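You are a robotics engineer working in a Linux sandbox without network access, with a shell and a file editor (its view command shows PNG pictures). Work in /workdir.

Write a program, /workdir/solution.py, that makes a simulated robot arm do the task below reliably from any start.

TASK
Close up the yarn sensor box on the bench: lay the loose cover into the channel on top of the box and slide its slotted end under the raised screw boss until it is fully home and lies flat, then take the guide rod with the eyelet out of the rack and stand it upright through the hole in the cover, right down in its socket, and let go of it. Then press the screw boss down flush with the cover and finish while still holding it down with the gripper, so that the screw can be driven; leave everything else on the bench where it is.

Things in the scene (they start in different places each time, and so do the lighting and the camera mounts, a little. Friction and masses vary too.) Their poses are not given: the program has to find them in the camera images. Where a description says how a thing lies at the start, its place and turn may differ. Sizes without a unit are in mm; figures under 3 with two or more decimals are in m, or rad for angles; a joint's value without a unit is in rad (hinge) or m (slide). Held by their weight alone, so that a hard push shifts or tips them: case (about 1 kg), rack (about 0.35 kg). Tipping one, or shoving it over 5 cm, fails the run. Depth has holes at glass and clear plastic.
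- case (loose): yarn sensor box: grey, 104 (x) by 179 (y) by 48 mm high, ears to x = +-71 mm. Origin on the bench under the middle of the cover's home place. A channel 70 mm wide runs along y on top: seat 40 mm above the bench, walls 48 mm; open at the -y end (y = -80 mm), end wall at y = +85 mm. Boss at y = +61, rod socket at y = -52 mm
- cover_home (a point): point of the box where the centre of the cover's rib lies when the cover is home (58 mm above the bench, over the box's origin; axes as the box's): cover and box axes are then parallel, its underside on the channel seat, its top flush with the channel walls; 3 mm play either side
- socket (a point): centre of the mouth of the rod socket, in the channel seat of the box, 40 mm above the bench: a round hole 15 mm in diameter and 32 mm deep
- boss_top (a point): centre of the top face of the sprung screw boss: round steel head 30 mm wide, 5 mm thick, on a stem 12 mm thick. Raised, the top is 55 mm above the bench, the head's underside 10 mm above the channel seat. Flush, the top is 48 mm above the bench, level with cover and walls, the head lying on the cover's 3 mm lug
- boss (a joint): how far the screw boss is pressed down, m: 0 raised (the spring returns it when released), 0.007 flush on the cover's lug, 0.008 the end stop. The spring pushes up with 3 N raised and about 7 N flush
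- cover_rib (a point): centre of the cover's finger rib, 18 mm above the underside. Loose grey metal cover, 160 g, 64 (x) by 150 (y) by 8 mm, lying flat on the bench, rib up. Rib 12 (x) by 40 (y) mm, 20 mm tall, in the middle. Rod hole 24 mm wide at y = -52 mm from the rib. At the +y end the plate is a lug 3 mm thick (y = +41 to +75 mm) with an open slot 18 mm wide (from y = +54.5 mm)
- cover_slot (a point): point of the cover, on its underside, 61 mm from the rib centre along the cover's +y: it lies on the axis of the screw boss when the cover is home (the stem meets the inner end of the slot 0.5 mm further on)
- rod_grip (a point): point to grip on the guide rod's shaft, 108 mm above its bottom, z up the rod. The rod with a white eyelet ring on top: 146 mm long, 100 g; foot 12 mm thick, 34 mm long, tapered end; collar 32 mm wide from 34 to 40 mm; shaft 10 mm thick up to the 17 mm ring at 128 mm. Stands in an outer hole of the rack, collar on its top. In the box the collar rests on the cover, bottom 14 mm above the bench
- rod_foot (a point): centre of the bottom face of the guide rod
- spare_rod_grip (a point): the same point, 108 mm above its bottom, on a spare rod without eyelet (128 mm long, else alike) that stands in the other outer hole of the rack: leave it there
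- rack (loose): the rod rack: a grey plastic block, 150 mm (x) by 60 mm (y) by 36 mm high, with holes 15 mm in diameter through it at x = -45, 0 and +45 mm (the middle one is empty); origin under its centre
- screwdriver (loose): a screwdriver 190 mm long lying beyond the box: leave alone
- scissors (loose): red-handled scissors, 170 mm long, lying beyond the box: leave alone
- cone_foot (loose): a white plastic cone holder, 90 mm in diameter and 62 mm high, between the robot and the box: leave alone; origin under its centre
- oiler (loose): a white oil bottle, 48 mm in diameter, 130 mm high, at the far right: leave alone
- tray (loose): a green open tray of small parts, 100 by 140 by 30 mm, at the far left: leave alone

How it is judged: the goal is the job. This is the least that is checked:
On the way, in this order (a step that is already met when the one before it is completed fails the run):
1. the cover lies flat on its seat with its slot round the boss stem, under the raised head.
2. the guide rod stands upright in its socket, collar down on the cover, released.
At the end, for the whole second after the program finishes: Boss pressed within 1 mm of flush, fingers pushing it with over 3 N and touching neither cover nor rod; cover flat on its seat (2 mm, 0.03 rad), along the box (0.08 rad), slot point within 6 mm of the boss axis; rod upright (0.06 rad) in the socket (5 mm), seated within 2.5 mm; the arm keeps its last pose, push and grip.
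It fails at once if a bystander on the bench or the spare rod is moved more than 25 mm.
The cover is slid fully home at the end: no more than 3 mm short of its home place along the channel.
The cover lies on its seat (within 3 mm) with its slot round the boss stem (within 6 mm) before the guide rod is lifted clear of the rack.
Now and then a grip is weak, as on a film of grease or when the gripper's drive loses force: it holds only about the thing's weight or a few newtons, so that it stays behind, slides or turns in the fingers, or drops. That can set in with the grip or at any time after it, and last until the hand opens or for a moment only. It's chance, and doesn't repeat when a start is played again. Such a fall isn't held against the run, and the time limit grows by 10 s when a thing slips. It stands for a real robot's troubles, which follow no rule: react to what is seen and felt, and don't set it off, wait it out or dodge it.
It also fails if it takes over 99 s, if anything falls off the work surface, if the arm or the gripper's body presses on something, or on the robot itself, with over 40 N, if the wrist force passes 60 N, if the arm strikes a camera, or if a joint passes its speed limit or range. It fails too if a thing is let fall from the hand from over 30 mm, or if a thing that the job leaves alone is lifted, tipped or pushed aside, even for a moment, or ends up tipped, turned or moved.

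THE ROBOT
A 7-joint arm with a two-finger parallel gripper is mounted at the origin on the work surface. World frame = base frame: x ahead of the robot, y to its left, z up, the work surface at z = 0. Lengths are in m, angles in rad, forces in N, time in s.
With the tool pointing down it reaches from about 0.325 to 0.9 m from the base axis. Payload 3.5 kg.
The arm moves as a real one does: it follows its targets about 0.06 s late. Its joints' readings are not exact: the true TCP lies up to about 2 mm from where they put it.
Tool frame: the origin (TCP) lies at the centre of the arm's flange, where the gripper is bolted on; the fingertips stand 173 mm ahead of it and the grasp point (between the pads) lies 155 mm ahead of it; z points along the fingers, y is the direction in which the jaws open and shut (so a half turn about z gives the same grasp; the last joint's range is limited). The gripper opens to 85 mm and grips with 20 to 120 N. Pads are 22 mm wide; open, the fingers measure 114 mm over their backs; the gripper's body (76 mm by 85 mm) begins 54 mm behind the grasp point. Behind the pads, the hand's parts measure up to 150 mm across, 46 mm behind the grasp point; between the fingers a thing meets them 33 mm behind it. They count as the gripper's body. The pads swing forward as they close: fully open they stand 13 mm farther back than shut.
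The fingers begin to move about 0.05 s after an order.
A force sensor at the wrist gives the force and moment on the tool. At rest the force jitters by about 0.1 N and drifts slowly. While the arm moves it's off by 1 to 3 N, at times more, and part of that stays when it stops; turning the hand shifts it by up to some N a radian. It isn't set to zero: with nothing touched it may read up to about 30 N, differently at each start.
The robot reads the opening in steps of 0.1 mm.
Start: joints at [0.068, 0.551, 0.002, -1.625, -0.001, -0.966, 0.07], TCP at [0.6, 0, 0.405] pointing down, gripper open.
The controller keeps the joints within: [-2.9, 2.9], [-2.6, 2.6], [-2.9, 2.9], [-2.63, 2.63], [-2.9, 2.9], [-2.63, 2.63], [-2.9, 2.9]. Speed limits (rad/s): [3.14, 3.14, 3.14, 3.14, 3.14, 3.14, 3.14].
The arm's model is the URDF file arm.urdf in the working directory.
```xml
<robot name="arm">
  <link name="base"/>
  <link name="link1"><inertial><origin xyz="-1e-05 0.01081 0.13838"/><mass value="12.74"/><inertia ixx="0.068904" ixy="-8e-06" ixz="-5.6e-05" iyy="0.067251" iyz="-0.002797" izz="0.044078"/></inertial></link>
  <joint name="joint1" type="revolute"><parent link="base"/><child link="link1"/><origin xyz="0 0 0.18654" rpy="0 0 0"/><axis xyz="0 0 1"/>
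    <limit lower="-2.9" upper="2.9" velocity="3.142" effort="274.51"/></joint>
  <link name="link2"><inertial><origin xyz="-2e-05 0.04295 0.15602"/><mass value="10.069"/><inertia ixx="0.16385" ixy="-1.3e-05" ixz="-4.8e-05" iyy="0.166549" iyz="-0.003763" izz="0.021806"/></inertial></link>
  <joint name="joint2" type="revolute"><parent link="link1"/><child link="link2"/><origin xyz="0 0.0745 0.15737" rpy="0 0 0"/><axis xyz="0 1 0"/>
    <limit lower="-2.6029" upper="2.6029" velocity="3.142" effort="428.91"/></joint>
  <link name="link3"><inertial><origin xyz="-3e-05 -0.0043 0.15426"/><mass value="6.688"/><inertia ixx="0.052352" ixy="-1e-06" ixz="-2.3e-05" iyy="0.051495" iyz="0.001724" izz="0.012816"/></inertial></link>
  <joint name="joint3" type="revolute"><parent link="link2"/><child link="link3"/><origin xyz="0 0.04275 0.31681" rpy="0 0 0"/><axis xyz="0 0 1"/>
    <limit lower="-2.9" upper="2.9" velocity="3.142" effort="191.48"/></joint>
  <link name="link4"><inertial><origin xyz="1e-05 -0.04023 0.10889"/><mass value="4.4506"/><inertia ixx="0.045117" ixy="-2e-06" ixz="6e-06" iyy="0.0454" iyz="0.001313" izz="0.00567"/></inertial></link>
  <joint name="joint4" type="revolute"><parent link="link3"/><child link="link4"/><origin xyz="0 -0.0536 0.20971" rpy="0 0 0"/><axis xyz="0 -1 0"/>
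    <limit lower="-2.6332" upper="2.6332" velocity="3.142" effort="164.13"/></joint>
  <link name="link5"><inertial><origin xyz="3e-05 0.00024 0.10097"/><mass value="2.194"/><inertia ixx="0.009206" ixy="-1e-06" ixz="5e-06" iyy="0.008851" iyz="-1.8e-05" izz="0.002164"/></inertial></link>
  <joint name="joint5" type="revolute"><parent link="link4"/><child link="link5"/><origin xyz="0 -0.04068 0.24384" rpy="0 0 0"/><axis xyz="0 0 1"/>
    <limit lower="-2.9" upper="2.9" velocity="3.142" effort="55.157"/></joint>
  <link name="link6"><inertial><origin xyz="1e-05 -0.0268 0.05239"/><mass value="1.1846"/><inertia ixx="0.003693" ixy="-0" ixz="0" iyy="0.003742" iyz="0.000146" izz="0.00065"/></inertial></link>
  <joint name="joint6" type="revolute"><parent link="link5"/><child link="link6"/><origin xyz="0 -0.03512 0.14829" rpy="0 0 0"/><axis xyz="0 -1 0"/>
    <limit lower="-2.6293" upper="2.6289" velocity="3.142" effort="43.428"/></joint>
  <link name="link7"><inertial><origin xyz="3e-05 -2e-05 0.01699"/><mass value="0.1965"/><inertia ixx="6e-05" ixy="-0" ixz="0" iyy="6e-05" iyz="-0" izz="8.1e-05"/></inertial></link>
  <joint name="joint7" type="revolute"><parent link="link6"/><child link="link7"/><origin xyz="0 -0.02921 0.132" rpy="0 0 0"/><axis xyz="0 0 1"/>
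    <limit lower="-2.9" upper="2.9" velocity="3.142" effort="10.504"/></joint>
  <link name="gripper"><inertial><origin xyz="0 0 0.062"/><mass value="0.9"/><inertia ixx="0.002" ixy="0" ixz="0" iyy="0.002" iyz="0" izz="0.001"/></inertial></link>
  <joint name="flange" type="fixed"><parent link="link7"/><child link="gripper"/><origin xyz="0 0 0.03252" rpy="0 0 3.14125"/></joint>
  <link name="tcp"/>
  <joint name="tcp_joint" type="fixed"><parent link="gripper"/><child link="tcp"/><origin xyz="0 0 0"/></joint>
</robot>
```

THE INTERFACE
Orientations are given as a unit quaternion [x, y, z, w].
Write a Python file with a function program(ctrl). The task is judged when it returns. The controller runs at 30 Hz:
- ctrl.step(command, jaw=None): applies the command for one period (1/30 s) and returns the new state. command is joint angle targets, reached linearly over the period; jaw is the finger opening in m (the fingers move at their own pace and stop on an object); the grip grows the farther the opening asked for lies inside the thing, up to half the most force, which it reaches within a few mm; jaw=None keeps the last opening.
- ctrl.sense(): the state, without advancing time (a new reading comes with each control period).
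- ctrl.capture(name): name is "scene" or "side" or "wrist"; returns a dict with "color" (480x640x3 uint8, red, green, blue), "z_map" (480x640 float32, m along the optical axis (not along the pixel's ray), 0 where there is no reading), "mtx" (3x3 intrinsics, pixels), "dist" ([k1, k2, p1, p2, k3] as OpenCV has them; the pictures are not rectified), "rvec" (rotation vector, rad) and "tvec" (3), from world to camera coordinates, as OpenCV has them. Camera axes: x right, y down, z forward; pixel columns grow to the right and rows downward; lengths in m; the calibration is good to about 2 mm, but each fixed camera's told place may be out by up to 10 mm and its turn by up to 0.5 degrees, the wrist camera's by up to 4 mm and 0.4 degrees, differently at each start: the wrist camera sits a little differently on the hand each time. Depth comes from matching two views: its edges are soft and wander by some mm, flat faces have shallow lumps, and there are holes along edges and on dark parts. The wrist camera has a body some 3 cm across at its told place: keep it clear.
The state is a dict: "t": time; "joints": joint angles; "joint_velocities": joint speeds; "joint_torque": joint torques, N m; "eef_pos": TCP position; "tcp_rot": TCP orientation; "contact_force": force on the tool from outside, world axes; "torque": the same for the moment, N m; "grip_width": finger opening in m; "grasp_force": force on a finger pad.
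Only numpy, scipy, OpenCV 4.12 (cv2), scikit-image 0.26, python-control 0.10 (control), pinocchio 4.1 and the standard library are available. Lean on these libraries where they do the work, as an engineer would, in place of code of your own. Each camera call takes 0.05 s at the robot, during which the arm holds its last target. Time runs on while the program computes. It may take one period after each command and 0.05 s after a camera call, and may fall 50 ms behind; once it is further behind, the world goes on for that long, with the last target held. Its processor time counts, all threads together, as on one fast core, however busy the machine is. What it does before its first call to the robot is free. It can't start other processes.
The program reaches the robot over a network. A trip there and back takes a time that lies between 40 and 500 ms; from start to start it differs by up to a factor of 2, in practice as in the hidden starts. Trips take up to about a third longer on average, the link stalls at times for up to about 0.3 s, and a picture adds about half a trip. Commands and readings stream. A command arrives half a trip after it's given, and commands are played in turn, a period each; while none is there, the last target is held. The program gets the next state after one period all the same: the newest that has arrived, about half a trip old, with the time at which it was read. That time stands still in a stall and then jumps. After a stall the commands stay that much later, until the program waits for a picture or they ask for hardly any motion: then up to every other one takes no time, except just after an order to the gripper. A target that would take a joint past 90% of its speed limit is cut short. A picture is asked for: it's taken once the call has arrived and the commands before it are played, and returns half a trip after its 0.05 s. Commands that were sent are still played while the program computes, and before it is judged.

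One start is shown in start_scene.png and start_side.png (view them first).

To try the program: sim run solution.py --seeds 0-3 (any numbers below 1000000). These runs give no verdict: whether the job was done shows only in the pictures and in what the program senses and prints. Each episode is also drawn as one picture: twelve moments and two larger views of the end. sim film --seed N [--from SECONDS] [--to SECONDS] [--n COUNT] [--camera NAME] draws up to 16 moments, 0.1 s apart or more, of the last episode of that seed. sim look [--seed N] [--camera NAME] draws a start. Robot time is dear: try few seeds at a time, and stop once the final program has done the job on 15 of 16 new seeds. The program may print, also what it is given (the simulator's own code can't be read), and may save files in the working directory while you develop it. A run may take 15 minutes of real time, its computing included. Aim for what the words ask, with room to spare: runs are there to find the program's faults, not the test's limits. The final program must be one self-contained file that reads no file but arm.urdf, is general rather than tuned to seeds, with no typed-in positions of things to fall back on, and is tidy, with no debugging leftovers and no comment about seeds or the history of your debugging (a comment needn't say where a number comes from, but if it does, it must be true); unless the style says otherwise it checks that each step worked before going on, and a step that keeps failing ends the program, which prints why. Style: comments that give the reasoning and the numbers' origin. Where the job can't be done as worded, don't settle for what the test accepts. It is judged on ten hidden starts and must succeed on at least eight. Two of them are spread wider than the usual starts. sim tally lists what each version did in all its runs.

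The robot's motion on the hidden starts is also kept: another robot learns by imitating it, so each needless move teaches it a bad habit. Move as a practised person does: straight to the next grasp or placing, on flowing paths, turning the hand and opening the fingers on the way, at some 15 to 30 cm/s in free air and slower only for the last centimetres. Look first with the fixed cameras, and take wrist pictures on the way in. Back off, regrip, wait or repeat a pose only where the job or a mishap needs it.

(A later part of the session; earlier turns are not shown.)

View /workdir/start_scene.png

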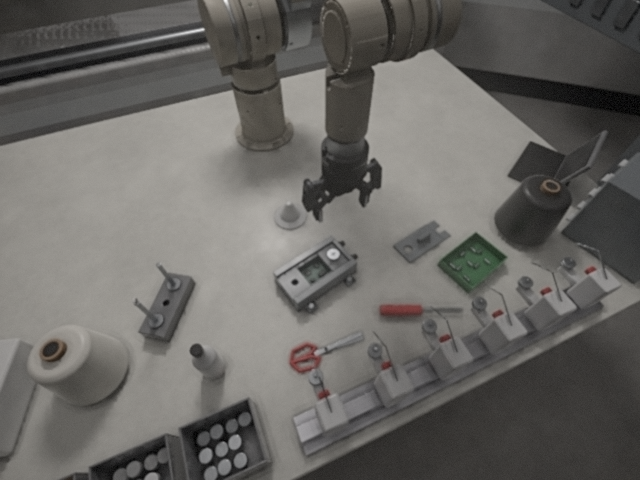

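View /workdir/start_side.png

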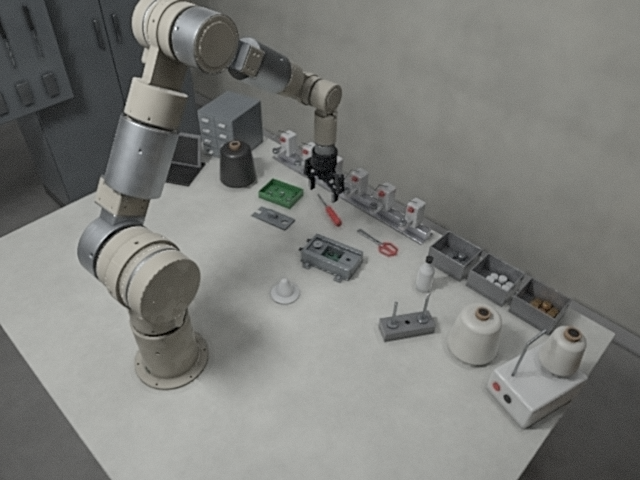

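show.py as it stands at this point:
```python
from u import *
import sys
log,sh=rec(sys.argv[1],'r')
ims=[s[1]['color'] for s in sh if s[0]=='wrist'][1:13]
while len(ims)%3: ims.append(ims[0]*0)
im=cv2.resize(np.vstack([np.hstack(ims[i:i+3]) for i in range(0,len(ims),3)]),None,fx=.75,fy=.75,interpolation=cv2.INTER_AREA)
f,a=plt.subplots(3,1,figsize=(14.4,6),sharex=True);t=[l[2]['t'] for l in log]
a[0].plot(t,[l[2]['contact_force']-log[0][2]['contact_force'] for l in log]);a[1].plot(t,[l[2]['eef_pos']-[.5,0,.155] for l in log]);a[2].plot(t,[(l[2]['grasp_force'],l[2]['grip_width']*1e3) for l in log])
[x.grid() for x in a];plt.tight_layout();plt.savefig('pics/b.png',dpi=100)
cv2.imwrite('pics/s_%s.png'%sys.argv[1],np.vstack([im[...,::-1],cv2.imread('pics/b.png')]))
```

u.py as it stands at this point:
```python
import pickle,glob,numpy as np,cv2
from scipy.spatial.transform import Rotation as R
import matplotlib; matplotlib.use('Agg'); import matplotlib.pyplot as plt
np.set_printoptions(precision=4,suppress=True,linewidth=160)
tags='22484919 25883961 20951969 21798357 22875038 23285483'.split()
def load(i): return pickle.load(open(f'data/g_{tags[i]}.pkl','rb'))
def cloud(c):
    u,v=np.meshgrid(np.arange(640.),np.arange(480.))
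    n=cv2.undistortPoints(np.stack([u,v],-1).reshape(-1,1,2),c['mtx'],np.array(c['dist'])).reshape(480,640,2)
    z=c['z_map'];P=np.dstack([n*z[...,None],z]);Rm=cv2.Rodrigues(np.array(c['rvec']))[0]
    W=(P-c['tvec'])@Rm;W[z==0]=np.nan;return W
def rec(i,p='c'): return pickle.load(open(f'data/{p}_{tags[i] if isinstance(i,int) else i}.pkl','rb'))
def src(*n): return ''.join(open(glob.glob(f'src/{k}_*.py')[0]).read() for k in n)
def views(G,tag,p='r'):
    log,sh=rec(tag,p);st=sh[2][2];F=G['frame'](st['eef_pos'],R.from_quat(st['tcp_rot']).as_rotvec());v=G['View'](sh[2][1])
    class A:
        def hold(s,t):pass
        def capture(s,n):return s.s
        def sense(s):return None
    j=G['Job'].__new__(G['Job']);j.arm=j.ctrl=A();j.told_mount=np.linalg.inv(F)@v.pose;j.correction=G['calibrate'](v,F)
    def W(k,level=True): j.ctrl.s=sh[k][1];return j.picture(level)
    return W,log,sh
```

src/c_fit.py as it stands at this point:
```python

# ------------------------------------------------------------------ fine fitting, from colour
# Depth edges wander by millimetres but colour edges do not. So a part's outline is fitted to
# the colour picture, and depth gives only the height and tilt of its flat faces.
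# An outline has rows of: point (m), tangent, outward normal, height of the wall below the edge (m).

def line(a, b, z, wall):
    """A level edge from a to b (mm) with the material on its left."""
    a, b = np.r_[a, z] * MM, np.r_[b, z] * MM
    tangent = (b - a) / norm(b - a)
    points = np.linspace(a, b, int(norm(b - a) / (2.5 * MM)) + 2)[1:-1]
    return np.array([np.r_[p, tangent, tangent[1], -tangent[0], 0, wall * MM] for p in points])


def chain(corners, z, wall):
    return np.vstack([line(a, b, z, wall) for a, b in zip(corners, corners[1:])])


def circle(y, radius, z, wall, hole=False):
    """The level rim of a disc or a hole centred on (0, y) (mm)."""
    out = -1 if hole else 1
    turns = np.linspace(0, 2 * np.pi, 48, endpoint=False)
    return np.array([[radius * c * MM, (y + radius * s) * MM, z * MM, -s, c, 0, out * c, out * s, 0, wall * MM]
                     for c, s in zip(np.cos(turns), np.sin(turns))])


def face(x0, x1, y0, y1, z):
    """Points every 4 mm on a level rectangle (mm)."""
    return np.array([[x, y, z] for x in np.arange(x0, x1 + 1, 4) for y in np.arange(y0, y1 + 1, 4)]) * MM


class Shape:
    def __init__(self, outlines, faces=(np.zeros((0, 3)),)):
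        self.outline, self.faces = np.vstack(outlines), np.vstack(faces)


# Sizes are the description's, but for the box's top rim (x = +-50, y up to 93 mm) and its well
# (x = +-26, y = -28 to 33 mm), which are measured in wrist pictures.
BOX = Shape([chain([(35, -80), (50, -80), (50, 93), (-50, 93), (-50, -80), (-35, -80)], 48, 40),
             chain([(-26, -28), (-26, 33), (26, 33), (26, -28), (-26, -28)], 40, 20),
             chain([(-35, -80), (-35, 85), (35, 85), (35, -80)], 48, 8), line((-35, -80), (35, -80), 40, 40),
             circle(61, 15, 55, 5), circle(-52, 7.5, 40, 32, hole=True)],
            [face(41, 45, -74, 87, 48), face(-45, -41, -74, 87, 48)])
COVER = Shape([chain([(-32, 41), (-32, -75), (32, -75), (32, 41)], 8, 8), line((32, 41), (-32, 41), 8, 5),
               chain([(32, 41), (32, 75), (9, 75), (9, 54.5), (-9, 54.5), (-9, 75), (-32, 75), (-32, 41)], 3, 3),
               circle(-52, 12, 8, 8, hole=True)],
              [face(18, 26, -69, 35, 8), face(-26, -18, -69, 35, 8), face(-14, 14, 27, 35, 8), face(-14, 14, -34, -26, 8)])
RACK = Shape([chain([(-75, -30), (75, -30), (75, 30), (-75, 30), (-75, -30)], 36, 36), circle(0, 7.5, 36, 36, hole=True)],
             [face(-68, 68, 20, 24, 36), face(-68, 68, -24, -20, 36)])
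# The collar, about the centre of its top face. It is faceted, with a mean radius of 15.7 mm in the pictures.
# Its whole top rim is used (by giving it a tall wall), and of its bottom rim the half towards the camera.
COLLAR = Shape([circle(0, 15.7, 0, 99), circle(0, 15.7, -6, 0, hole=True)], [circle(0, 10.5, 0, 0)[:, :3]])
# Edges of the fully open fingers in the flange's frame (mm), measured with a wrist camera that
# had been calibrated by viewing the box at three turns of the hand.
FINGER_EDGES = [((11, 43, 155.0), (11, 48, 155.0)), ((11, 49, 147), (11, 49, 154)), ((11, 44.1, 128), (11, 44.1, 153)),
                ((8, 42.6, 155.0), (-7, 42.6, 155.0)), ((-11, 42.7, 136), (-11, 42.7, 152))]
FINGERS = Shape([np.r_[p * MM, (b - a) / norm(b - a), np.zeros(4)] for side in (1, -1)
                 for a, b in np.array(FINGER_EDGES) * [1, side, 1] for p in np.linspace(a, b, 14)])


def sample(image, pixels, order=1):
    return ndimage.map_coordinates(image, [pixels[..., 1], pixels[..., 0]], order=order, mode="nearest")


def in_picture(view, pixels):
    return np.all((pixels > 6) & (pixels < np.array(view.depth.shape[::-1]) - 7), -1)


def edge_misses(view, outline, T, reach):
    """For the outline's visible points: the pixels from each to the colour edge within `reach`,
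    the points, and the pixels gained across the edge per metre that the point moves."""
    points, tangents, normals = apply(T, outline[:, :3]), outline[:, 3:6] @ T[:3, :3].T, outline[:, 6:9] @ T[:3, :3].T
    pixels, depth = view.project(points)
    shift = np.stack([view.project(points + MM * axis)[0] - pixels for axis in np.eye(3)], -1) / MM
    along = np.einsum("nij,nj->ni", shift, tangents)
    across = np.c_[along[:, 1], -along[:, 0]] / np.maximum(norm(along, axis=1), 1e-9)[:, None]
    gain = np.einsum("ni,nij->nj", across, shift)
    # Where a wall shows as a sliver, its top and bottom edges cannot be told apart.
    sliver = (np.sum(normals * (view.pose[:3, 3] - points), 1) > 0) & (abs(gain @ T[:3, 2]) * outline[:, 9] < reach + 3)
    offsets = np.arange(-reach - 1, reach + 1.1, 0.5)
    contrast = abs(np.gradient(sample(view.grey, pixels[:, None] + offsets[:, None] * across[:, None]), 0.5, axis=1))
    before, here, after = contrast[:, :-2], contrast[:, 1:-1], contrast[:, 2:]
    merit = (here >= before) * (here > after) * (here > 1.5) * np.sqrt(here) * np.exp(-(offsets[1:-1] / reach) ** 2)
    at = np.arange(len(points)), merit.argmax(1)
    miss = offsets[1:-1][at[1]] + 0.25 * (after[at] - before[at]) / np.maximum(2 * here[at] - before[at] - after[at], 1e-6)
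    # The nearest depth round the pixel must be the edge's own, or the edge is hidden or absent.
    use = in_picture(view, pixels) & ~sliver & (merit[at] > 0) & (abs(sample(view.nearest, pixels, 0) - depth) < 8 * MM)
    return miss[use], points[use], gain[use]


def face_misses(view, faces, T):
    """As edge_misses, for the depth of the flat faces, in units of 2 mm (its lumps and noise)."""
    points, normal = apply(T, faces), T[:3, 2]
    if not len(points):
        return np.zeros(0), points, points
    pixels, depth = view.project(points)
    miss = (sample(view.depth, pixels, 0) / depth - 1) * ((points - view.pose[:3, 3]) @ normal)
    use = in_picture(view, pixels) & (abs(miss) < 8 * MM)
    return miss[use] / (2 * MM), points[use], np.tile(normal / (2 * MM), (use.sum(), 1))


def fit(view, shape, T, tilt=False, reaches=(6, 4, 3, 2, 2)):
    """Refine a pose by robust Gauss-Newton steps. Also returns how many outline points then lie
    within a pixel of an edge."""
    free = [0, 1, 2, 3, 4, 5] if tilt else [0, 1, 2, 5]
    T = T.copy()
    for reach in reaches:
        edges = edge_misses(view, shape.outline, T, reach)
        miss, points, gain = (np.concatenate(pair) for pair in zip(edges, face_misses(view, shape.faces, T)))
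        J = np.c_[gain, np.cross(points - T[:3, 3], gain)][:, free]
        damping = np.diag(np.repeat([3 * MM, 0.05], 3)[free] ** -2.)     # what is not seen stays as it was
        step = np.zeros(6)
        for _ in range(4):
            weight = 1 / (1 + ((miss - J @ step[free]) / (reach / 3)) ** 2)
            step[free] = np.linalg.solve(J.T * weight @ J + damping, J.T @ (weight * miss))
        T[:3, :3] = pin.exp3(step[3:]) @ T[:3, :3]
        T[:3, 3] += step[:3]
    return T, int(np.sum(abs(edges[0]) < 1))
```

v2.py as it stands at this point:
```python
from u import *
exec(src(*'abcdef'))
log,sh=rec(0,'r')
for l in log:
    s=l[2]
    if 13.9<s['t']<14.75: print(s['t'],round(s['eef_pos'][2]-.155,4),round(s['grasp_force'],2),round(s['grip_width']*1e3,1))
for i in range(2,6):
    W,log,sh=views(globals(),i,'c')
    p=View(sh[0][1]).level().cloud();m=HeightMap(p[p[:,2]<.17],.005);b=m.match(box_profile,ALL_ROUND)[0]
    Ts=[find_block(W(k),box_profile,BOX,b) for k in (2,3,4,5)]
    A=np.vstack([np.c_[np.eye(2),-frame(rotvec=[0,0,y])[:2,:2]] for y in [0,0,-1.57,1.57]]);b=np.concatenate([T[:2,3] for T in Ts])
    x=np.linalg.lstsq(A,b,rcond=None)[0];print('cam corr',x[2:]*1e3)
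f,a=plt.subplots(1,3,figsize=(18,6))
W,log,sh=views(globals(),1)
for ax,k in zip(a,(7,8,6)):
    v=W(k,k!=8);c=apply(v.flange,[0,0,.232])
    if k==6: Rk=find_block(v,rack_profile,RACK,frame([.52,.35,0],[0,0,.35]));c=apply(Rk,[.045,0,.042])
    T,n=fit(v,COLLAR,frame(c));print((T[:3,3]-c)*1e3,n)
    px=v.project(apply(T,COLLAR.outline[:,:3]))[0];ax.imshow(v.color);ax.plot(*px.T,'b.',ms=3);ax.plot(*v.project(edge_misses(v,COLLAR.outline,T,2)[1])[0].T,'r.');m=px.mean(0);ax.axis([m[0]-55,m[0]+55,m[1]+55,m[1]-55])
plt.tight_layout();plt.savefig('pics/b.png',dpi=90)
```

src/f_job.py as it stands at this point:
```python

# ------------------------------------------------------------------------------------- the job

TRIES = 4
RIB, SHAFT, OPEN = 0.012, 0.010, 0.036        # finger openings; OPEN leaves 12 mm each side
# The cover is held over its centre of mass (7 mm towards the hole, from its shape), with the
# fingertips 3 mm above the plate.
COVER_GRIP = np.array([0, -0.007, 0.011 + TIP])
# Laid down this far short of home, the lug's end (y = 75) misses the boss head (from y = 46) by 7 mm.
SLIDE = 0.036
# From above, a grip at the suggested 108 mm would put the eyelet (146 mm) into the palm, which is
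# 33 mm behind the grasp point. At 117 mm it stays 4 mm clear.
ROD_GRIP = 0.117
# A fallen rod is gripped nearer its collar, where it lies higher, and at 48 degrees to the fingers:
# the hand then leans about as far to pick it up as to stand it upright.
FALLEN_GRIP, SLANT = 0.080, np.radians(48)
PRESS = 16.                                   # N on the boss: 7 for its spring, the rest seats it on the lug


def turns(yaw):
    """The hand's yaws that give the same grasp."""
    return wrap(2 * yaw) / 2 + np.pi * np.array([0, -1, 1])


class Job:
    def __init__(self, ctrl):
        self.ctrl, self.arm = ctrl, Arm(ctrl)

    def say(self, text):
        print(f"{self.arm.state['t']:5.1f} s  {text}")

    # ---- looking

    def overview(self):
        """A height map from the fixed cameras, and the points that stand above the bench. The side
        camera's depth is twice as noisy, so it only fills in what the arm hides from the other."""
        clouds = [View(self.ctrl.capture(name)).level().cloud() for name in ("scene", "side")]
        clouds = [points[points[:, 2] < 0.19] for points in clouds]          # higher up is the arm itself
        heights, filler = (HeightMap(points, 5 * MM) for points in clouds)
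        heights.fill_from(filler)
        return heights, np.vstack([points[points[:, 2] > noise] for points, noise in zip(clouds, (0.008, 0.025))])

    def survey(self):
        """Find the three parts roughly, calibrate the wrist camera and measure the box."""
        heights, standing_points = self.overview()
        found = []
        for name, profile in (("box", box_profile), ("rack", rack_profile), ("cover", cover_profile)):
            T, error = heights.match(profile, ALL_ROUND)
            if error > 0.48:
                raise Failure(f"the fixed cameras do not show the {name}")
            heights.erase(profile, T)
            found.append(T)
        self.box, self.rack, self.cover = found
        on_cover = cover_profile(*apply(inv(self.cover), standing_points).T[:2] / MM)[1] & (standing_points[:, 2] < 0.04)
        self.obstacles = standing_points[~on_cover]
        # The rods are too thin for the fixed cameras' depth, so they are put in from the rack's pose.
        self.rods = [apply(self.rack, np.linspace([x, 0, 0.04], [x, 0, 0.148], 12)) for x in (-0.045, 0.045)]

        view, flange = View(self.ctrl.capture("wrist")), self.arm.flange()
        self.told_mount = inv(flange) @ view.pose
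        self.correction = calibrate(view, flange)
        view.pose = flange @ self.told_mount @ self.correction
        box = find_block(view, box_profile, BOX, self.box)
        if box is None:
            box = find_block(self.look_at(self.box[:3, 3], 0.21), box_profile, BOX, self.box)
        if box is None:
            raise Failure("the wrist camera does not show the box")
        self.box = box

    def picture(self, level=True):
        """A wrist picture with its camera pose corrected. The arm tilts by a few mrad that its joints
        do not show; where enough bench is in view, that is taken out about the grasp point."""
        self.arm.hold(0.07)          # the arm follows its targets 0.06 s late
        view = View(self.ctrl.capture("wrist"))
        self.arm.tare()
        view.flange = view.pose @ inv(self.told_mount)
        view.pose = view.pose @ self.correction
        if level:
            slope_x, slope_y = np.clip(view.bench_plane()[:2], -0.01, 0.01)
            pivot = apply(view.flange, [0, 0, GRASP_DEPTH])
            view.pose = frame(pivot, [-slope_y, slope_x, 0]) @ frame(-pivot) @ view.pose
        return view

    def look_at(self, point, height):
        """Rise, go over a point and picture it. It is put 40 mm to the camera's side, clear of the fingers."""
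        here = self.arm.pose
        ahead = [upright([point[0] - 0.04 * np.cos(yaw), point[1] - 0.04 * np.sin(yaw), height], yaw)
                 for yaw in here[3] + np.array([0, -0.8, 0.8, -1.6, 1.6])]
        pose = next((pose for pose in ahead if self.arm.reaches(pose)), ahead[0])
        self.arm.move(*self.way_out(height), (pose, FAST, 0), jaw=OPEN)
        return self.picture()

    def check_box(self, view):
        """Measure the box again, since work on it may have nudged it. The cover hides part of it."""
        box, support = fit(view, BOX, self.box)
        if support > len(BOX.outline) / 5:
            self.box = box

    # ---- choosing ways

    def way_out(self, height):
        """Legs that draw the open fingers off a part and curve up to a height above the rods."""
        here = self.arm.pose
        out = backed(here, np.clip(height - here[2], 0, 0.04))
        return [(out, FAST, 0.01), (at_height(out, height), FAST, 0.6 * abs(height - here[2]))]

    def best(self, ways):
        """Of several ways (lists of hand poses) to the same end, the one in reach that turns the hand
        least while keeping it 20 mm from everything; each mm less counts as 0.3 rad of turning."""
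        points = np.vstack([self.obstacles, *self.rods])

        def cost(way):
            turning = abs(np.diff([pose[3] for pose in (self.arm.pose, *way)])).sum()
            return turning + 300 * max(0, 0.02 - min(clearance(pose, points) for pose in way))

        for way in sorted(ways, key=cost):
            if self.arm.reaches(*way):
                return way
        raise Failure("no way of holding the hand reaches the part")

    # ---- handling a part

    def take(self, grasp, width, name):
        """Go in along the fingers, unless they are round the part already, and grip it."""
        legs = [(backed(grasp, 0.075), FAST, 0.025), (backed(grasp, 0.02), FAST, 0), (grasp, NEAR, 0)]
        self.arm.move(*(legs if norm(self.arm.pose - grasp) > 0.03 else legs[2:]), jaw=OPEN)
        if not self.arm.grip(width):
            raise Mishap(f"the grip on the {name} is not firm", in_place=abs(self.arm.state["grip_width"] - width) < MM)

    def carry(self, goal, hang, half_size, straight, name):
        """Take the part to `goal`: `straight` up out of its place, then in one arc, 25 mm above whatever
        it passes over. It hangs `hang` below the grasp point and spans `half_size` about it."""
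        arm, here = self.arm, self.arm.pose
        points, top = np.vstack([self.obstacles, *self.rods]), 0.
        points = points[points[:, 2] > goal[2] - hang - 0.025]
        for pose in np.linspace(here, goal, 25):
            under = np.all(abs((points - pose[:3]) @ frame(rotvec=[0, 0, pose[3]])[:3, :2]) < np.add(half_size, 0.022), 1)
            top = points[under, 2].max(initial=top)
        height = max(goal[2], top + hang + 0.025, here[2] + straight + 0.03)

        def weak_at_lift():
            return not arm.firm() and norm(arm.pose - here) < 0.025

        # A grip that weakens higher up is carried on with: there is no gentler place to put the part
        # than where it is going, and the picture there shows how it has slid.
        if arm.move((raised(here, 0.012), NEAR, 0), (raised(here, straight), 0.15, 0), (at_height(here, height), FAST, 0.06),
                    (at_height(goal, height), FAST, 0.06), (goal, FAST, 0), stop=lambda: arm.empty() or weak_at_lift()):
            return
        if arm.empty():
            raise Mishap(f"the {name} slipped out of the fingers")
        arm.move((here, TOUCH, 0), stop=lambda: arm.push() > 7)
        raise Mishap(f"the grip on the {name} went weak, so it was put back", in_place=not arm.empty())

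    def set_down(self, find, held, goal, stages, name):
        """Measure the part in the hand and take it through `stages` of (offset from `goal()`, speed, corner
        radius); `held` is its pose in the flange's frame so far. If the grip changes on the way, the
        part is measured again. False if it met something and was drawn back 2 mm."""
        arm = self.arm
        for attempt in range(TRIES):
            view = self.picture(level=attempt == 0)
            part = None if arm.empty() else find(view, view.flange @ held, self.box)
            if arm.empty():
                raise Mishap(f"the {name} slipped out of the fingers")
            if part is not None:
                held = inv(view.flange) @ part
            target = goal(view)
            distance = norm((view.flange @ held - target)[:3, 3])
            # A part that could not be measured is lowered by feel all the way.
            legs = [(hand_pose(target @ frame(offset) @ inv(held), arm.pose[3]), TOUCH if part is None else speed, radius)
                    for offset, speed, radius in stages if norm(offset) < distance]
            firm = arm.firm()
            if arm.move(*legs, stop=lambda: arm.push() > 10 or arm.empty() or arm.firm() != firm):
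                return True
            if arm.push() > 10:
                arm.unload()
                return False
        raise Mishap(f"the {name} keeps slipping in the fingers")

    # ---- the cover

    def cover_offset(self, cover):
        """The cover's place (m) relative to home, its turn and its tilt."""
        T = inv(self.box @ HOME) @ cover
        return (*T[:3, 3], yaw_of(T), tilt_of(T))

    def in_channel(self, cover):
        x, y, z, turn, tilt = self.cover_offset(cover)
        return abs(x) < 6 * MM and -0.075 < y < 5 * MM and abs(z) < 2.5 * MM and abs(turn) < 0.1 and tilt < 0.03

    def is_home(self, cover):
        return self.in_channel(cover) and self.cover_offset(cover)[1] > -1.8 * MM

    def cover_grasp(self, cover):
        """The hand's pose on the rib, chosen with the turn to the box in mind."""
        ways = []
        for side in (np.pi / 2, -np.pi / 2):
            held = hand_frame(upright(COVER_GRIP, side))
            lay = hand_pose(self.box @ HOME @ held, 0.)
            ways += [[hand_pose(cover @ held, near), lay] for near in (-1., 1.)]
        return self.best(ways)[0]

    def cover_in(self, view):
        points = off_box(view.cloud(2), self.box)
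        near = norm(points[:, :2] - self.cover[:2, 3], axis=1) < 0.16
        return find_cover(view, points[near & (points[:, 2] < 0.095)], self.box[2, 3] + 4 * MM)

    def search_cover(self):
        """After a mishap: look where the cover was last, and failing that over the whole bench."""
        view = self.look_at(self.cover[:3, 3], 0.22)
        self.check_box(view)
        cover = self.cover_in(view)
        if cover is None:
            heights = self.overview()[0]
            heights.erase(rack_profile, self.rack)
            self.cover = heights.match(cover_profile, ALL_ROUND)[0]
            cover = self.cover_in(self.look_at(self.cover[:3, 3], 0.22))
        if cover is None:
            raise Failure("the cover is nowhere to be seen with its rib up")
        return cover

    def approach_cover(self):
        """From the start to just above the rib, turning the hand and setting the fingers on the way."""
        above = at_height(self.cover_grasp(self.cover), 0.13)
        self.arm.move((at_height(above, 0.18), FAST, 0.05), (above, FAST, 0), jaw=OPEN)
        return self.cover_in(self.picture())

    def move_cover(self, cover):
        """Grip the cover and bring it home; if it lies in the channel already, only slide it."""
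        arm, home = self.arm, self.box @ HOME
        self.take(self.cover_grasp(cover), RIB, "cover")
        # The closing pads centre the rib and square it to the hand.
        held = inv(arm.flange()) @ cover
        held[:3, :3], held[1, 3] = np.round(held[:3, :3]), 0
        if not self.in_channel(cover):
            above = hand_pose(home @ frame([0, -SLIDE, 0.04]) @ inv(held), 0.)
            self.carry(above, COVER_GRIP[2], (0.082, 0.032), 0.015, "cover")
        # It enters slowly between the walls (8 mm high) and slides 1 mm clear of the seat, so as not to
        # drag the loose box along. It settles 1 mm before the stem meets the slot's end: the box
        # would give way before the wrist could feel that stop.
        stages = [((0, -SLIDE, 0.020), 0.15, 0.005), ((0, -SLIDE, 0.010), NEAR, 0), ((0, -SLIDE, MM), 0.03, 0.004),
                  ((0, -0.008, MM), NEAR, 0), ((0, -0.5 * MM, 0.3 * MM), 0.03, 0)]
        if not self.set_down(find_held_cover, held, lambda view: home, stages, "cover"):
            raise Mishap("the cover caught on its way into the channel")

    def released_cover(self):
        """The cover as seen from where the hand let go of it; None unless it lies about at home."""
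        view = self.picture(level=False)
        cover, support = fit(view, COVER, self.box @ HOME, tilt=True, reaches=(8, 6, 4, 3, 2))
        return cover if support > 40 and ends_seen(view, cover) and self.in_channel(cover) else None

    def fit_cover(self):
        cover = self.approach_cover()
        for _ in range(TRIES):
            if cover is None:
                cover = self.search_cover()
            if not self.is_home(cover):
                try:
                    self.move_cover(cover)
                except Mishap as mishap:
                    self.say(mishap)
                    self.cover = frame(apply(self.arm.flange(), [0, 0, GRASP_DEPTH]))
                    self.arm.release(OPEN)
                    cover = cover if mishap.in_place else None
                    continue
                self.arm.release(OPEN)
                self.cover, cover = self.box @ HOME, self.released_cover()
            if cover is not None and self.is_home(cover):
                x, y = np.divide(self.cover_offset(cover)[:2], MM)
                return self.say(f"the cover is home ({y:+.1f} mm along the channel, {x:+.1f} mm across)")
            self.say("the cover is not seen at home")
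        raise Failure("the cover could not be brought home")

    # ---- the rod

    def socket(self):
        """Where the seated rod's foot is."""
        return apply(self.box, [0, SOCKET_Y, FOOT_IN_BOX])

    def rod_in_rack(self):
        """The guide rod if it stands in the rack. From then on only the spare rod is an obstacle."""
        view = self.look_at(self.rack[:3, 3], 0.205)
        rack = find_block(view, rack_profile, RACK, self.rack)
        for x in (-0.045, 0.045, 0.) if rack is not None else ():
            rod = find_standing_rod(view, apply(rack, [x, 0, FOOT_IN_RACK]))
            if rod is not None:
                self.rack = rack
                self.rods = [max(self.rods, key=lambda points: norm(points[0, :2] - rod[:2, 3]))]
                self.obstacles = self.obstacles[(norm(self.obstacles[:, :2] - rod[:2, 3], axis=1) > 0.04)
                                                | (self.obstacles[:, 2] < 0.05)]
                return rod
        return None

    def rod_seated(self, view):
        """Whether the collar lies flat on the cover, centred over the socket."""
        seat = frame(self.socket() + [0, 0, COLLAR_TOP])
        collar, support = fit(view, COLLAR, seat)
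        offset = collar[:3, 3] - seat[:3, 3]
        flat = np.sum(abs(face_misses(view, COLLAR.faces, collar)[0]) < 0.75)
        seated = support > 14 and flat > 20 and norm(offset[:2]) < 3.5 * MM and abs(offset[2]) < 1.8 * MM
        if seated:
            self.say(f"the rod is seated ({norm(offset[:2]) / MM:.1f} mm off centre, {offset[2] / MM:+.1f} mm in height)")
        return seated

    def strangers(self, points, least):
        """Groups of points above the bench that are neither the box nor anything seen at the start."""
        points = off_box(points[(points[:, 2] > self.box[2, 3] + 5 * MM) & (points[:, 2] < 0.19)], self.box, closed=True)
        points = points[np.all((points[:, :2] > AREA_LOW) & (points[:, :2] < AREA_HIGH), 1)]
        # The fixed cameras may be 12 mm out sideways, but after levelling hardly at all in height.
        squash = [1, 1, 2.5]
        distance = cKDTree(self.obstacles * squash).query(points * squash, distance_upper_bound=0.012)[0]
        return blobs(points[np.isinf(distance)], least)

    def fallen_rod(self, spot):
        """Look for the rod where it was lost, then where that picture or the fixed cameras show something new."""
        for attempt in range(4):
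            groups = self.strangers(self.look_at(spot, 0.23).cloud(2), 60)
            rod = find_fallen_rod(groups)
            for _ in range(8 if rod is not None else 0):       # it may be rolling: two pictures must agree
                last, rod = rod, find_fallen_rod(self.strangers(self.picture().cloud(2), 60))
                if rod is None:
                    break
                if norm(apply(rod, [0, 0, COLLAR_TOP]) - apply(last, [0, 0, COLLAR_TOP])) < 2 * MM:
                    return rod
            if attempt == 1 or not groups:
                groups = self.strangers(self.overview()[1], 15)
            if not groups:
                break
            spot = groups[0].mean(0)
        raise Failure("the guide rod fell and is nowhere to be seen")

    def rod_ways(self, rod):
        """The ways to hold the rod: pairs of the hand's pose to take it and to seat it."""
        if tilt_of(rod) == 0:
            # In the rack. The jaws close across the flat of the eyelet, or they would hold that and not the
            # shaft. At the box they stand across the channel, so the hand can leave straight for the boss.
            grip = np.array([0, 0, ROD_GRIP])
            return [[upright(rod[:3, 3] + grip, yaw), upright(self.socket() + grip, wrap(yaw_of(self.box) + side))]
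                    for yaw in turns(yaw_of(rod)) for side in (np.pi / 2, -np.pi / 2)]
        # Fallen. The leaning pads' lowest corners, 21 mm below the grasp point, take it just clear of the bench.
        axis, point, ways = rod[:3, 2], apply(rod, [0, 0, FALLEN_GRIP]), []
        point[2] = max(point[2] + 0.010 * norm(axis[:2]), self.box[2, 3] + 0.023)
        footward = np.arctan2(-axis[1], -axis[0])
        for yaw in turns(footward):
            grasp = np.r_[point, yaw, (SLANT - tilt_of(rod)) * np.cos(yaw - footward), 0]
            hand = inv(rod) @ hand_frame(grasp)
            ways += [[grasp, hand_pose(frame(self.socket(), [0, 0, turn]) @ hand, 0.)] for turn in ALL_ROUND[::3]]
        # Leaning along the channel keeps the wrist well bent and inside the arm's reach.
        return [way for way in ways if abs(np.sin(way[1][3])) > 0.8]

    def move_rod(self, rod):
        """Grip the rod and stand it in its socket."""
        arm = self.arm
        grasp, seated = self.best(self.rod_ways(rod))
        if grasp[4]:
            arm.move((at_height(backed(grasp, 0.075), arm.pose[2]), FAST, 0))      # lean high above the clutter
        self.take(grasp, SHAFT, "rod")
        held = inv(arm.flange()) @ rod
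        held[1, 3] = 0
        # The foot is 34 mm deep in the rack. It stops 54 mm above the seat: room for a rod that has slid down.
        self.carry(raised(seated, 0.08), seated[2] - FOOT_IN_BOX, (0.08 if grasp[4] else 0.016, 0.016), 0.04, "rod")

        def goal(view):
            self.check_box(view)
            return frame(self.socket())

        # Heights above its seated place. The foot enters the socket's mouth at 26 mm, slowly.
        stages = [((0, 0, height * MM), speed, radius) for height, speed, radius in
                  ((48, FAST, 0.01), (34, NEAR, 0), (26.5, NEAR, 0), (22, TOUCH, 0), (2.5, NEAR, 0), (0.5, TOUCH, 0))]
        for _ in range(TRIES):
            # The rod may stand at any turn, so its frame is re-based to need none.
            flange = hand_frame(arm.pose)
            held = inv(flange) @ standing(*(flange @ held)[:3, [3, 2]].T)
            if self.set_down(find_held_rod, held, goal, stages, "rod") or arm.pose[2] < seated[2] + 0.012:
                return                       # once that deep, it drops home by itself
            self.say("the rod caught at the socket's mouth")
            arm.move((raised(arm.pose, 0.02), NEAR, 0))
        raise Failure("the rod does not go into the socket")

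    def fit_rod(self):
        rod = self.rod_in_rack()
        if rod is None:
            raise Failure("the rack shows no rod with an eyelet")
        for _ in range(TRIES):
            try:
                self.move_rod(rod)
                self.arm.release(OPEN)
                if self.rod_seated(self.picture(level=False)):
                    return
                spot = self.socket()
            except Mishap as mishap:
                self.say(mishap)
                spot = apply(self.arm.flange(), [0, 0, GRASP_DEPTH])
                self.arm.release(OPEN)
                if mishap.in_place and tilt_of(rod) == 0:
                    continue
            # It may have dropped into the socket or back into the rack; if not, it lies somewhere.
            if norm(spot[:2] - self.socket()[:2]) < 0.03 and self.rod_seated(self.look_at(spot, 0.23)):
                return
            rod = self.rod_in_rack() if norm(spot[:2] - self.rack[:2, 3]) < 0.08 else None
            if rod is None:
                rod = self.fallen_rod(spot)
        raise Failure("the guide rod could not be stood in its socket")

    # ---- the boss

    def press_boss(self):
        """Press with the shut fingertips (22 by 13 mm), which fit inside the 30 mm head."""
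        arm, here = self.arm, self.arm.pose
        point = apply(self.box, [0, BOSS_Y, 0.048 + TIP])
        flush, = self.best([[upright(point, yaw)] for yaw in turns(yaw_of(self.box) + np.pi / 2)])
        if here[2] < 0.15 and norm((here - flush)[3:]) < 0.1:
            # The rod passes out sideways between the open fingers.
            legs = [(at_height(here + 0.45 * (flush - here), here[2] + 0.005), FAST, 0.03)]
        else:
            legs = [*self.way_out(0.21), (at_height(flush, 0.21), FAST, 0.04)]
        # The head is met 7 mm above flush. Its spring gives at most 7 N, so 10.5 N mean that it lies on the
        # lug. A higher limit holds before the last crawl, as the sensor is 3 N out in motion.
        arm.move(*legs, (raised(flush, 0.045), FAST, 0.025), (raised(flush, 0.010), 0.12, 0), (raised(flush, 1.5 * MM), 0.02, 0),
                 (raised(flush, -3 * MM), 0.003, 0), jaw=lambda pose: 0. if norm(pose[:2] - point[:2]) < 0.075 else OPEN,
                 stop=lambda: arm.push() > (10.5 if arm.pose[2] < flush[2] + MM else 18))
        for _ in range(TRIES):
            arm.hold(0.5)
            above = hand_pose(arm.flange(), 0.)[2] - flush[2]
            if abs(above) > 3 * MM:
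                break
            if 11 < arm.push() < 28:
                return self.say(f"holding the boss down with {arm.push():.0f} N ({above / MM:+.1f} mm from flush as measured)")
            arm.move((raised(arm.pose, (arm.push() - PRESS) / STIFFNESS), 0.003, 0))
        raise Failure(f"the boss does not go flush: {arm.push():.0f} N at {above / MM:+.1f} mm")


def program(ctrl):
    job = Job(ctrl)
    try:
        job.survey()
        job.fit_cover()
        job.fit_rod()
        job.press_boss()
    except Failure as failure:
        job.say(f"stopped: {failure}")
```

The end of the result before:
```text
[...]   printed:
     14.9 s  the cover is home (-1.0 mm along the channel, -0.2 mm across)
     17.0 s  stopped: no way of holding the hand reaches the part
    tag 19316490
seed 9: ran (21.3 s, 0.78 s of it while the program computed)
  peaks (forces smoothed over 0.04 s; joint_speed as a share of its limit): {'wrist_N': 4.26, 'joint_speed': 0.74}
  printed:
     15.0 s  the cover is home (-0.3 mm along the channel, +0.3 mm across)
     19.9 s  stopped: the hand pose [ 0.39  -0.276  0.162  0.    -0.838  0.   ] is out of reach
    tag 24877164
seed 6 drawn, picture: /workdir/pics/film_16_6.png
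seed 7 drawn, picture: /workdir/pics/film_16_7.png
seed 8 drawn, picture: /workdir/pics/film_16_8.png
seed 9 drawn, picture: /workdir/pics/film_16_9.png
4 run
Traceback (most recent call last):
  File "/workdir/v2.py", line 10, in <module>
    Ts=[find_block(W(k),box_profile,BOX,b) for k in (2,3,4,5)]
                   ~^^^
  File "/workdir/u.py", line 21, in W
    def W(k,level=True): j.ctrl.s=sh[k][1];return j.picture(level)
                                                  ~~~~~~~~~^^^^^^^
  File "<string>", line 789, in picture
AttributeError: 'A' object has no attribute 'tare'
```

```bash
cd /workdir; sed -i 's/        def hold(s,t):pass/        def hold(s,t):pass\n        def tare(s):pass/' u.py; python3 v2.py | tail -7; python3 show.py 24071703; wc -l solution.py
```

View /workdir/pics/s_24071703.png

```text
cam corr [-0.5063  0.0727]
cam corr [-0.5169 -0.0964]
cam corr [-0.4562 -0.0766]
cam corr [-0.0376 -0.1646]
[ 0.8451 -1.6046  0.898 ] 50
[ 0.136  -1.4279 -0.4171] 44
[0.2716 0.0371 0.2794] 33
1162 solution.py
```

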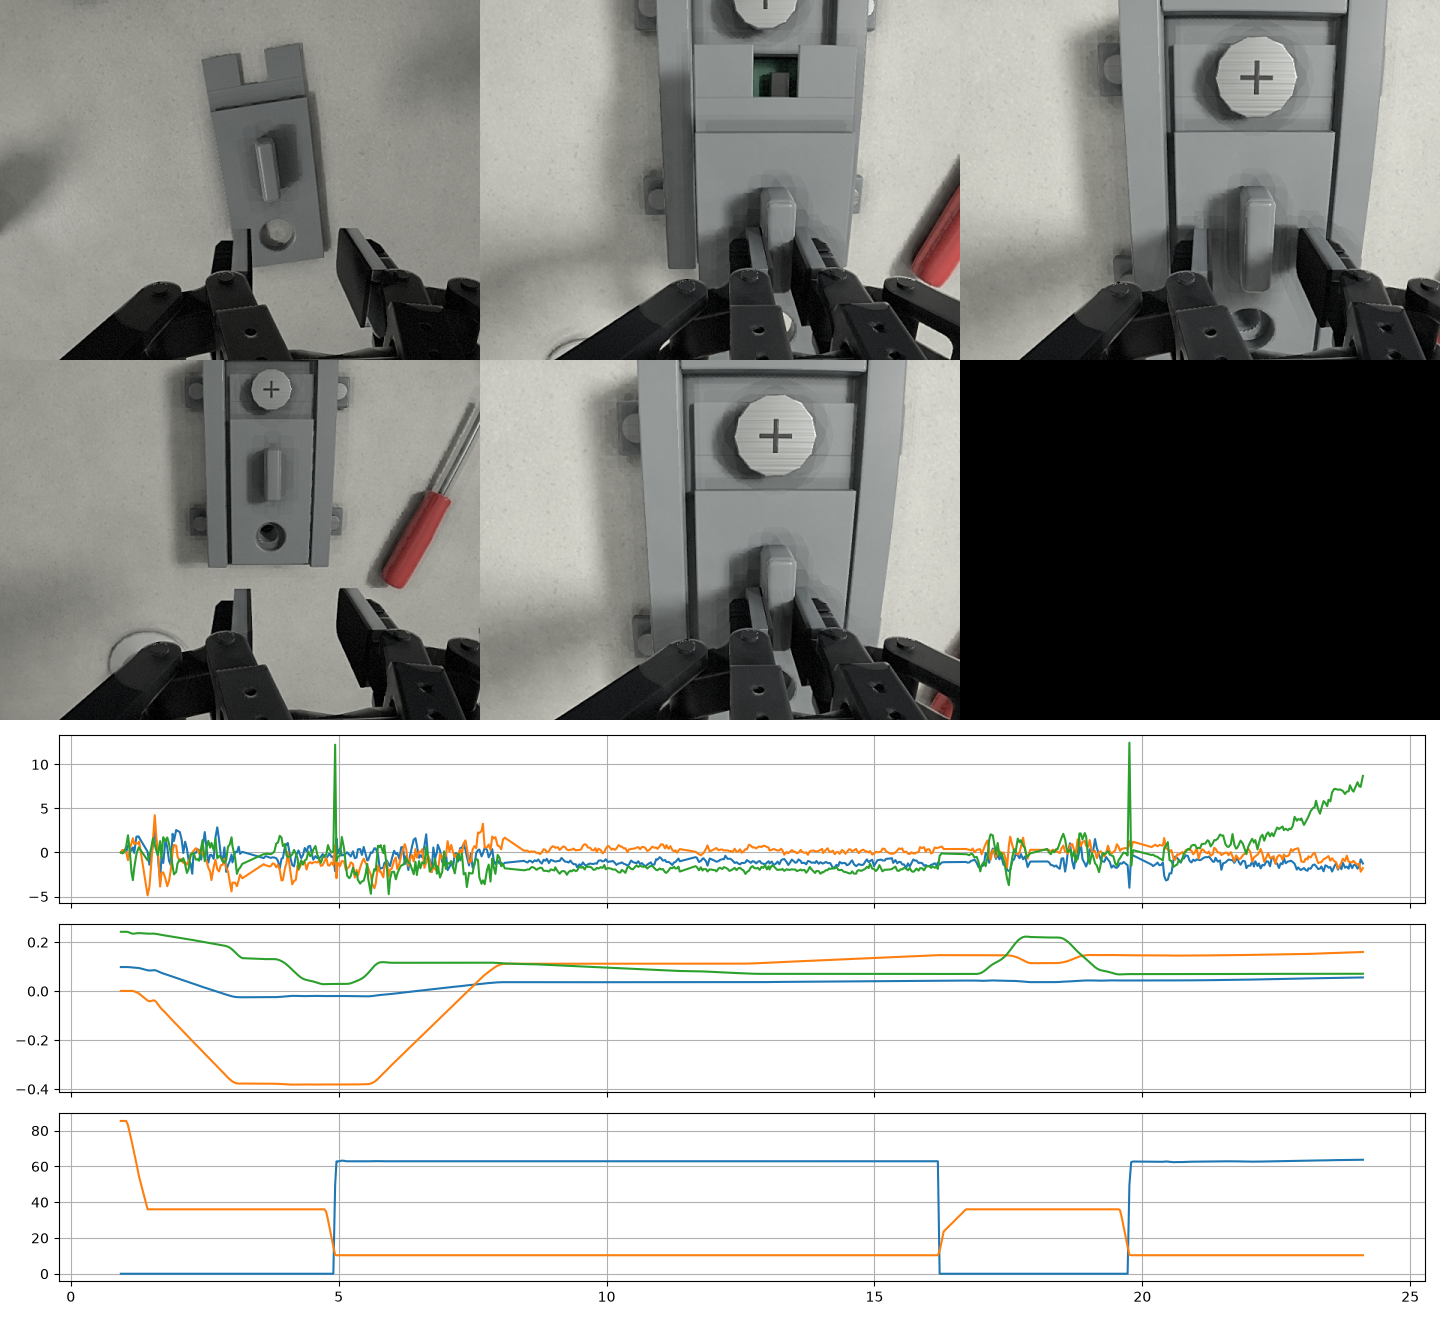

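```bash
cd /workdir; wc -l src/*; python3 - <<'E'
s=open('src/c_fit.py').read()
a=s.index('FINGER_EDGES =');b=s.index('FINGERS = ')
s=s[:a]+'''FINGER_EDGES = [((10.6, 43, 155.7), (10.6, 48, 155.7)), ((10.6, 49, 147), (10.6, 49, 154)),
                ((10.6, 44.1, 128), (10.6, 44.1, 153)), ((8, 42.6, 155.7), (-7, 42.6, 155.7)),
                ((-11.4, 42.7, 136), (-11.4, 42.7, 152))]
'''+s[b:]
open('src/c_fit.py','w').write(s)
E
sed -i 's/tilt_of(rod) == 0/tilt_of(rod) < 0.01/' src/f_job.py
cat > v2.py <<'E'
from u import *
exec(src(*'abcdef'))
f,a=plt.subplots(3,4,figsize=(22,13));a=iter(a.ravel())
for tag in ['22484919','25883961','25034096','24071703','19316490','24877164']:
    W,log,sh=views(globals(),tag)
    p=View(sh[0][1]).level().cloud();m=HeightMap(p[p[:,2]<.17],.005);b=m.match(box_profile,ALL_ROUND)[0];B=find_block(W(2),box_profile,BOX,b)
    for k,off in((4,[0,-SLIDE,.04]),(5,[0,0,0])):
        v=W(k,k==4);E=B@HOME@frame(off);T,n=fit(v,COVER,E,True);ch=inv(E)@T
        print(tag,k,n,np.sum(abs(edge_misses(v, COVER.outline[abs(COVER.outline[:, 7]) > 0.7], T, 2)[0]) < 1),ch[:3,3]*1e3,pin.log3(ch[:3,:3]))
        ax=next(a);ax.imshow(v.color);ax.plot(*v.project(apply(T,COVER.outline[:,:3]))[0].T,'w.',ms=2);mi,p,_=edge_misses(v,COVER.outline,T,2);ax.scatter(*v.project(p)[0].T,c=abs(mi),s=12,vmin=0,vmax=1.5,cmap='jet',zorder=5);ax.axis([200,600,330,30])
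plt.tight_layout();plt.savefig('pics/b.png',dpi=85)
E
python3 v2.py
```

View /workdir/pics/b.png

```text
    8 src/0_doc.py
   55 src/a_base.py
  133 src/b_view.py
  119 src/c_fit.py
  198 src/d_arm.py
  209 src/e_find.py
  440 src/f_job.py
   18 src/x_collect.py
   16 src/z_log.py
 1196 total
22484919 4 78 14 [ 0.5408 -0.9957  2.0422] [ 0.0069 -0.006  -0.0011]
22484919 5 94 25 [ 0.4937  0.8278 -0.1069] [-0.0055  0.0028 -0.0017]
25883961 4 105 18 [ 0.7982 -2.1536  2.3112] [-0.0002  0.013  -0.0006]
25883961 5 95 23 [ 0.316  -0.4274 -0.9417] [ 0.0054  0.0029 -0.    ]
25034096 4 78 0 [ 0.7292 -0.0018  0.8366] [-0.0023  0.0078 -0.0006]
25034096 5 100 23 [ 0.2279 -1.2006 -1.0078] [0.0062 0.0024 0.0016]
24071703 4 100 18 [ 0.9117 -2.2608  0.7126] [-0.0043  0.0122 -0.0001]
24071703 5 84 17 [ 0.4444 -1.5207 -0.7381] [-0.0003  0.0098  0.0012]
19316490 4 83 14 [ 1.3964 -0.3531  1.9804] [ 0.0007 -0.0238  0.0044]
19316490 5 86 21 [ 0.2729 -0.8231 -0.2851] [-0.0027  0.0032  0.0014]
24877164 4 91 18 [ 1.4549 -1.1172  2.7628] [-0.0152 -0.005   0.0029]
24877164 5 99 25 [ 0.5671 -0.9209 -0.8041] [0.0025 0.0135 0.003 ]
```

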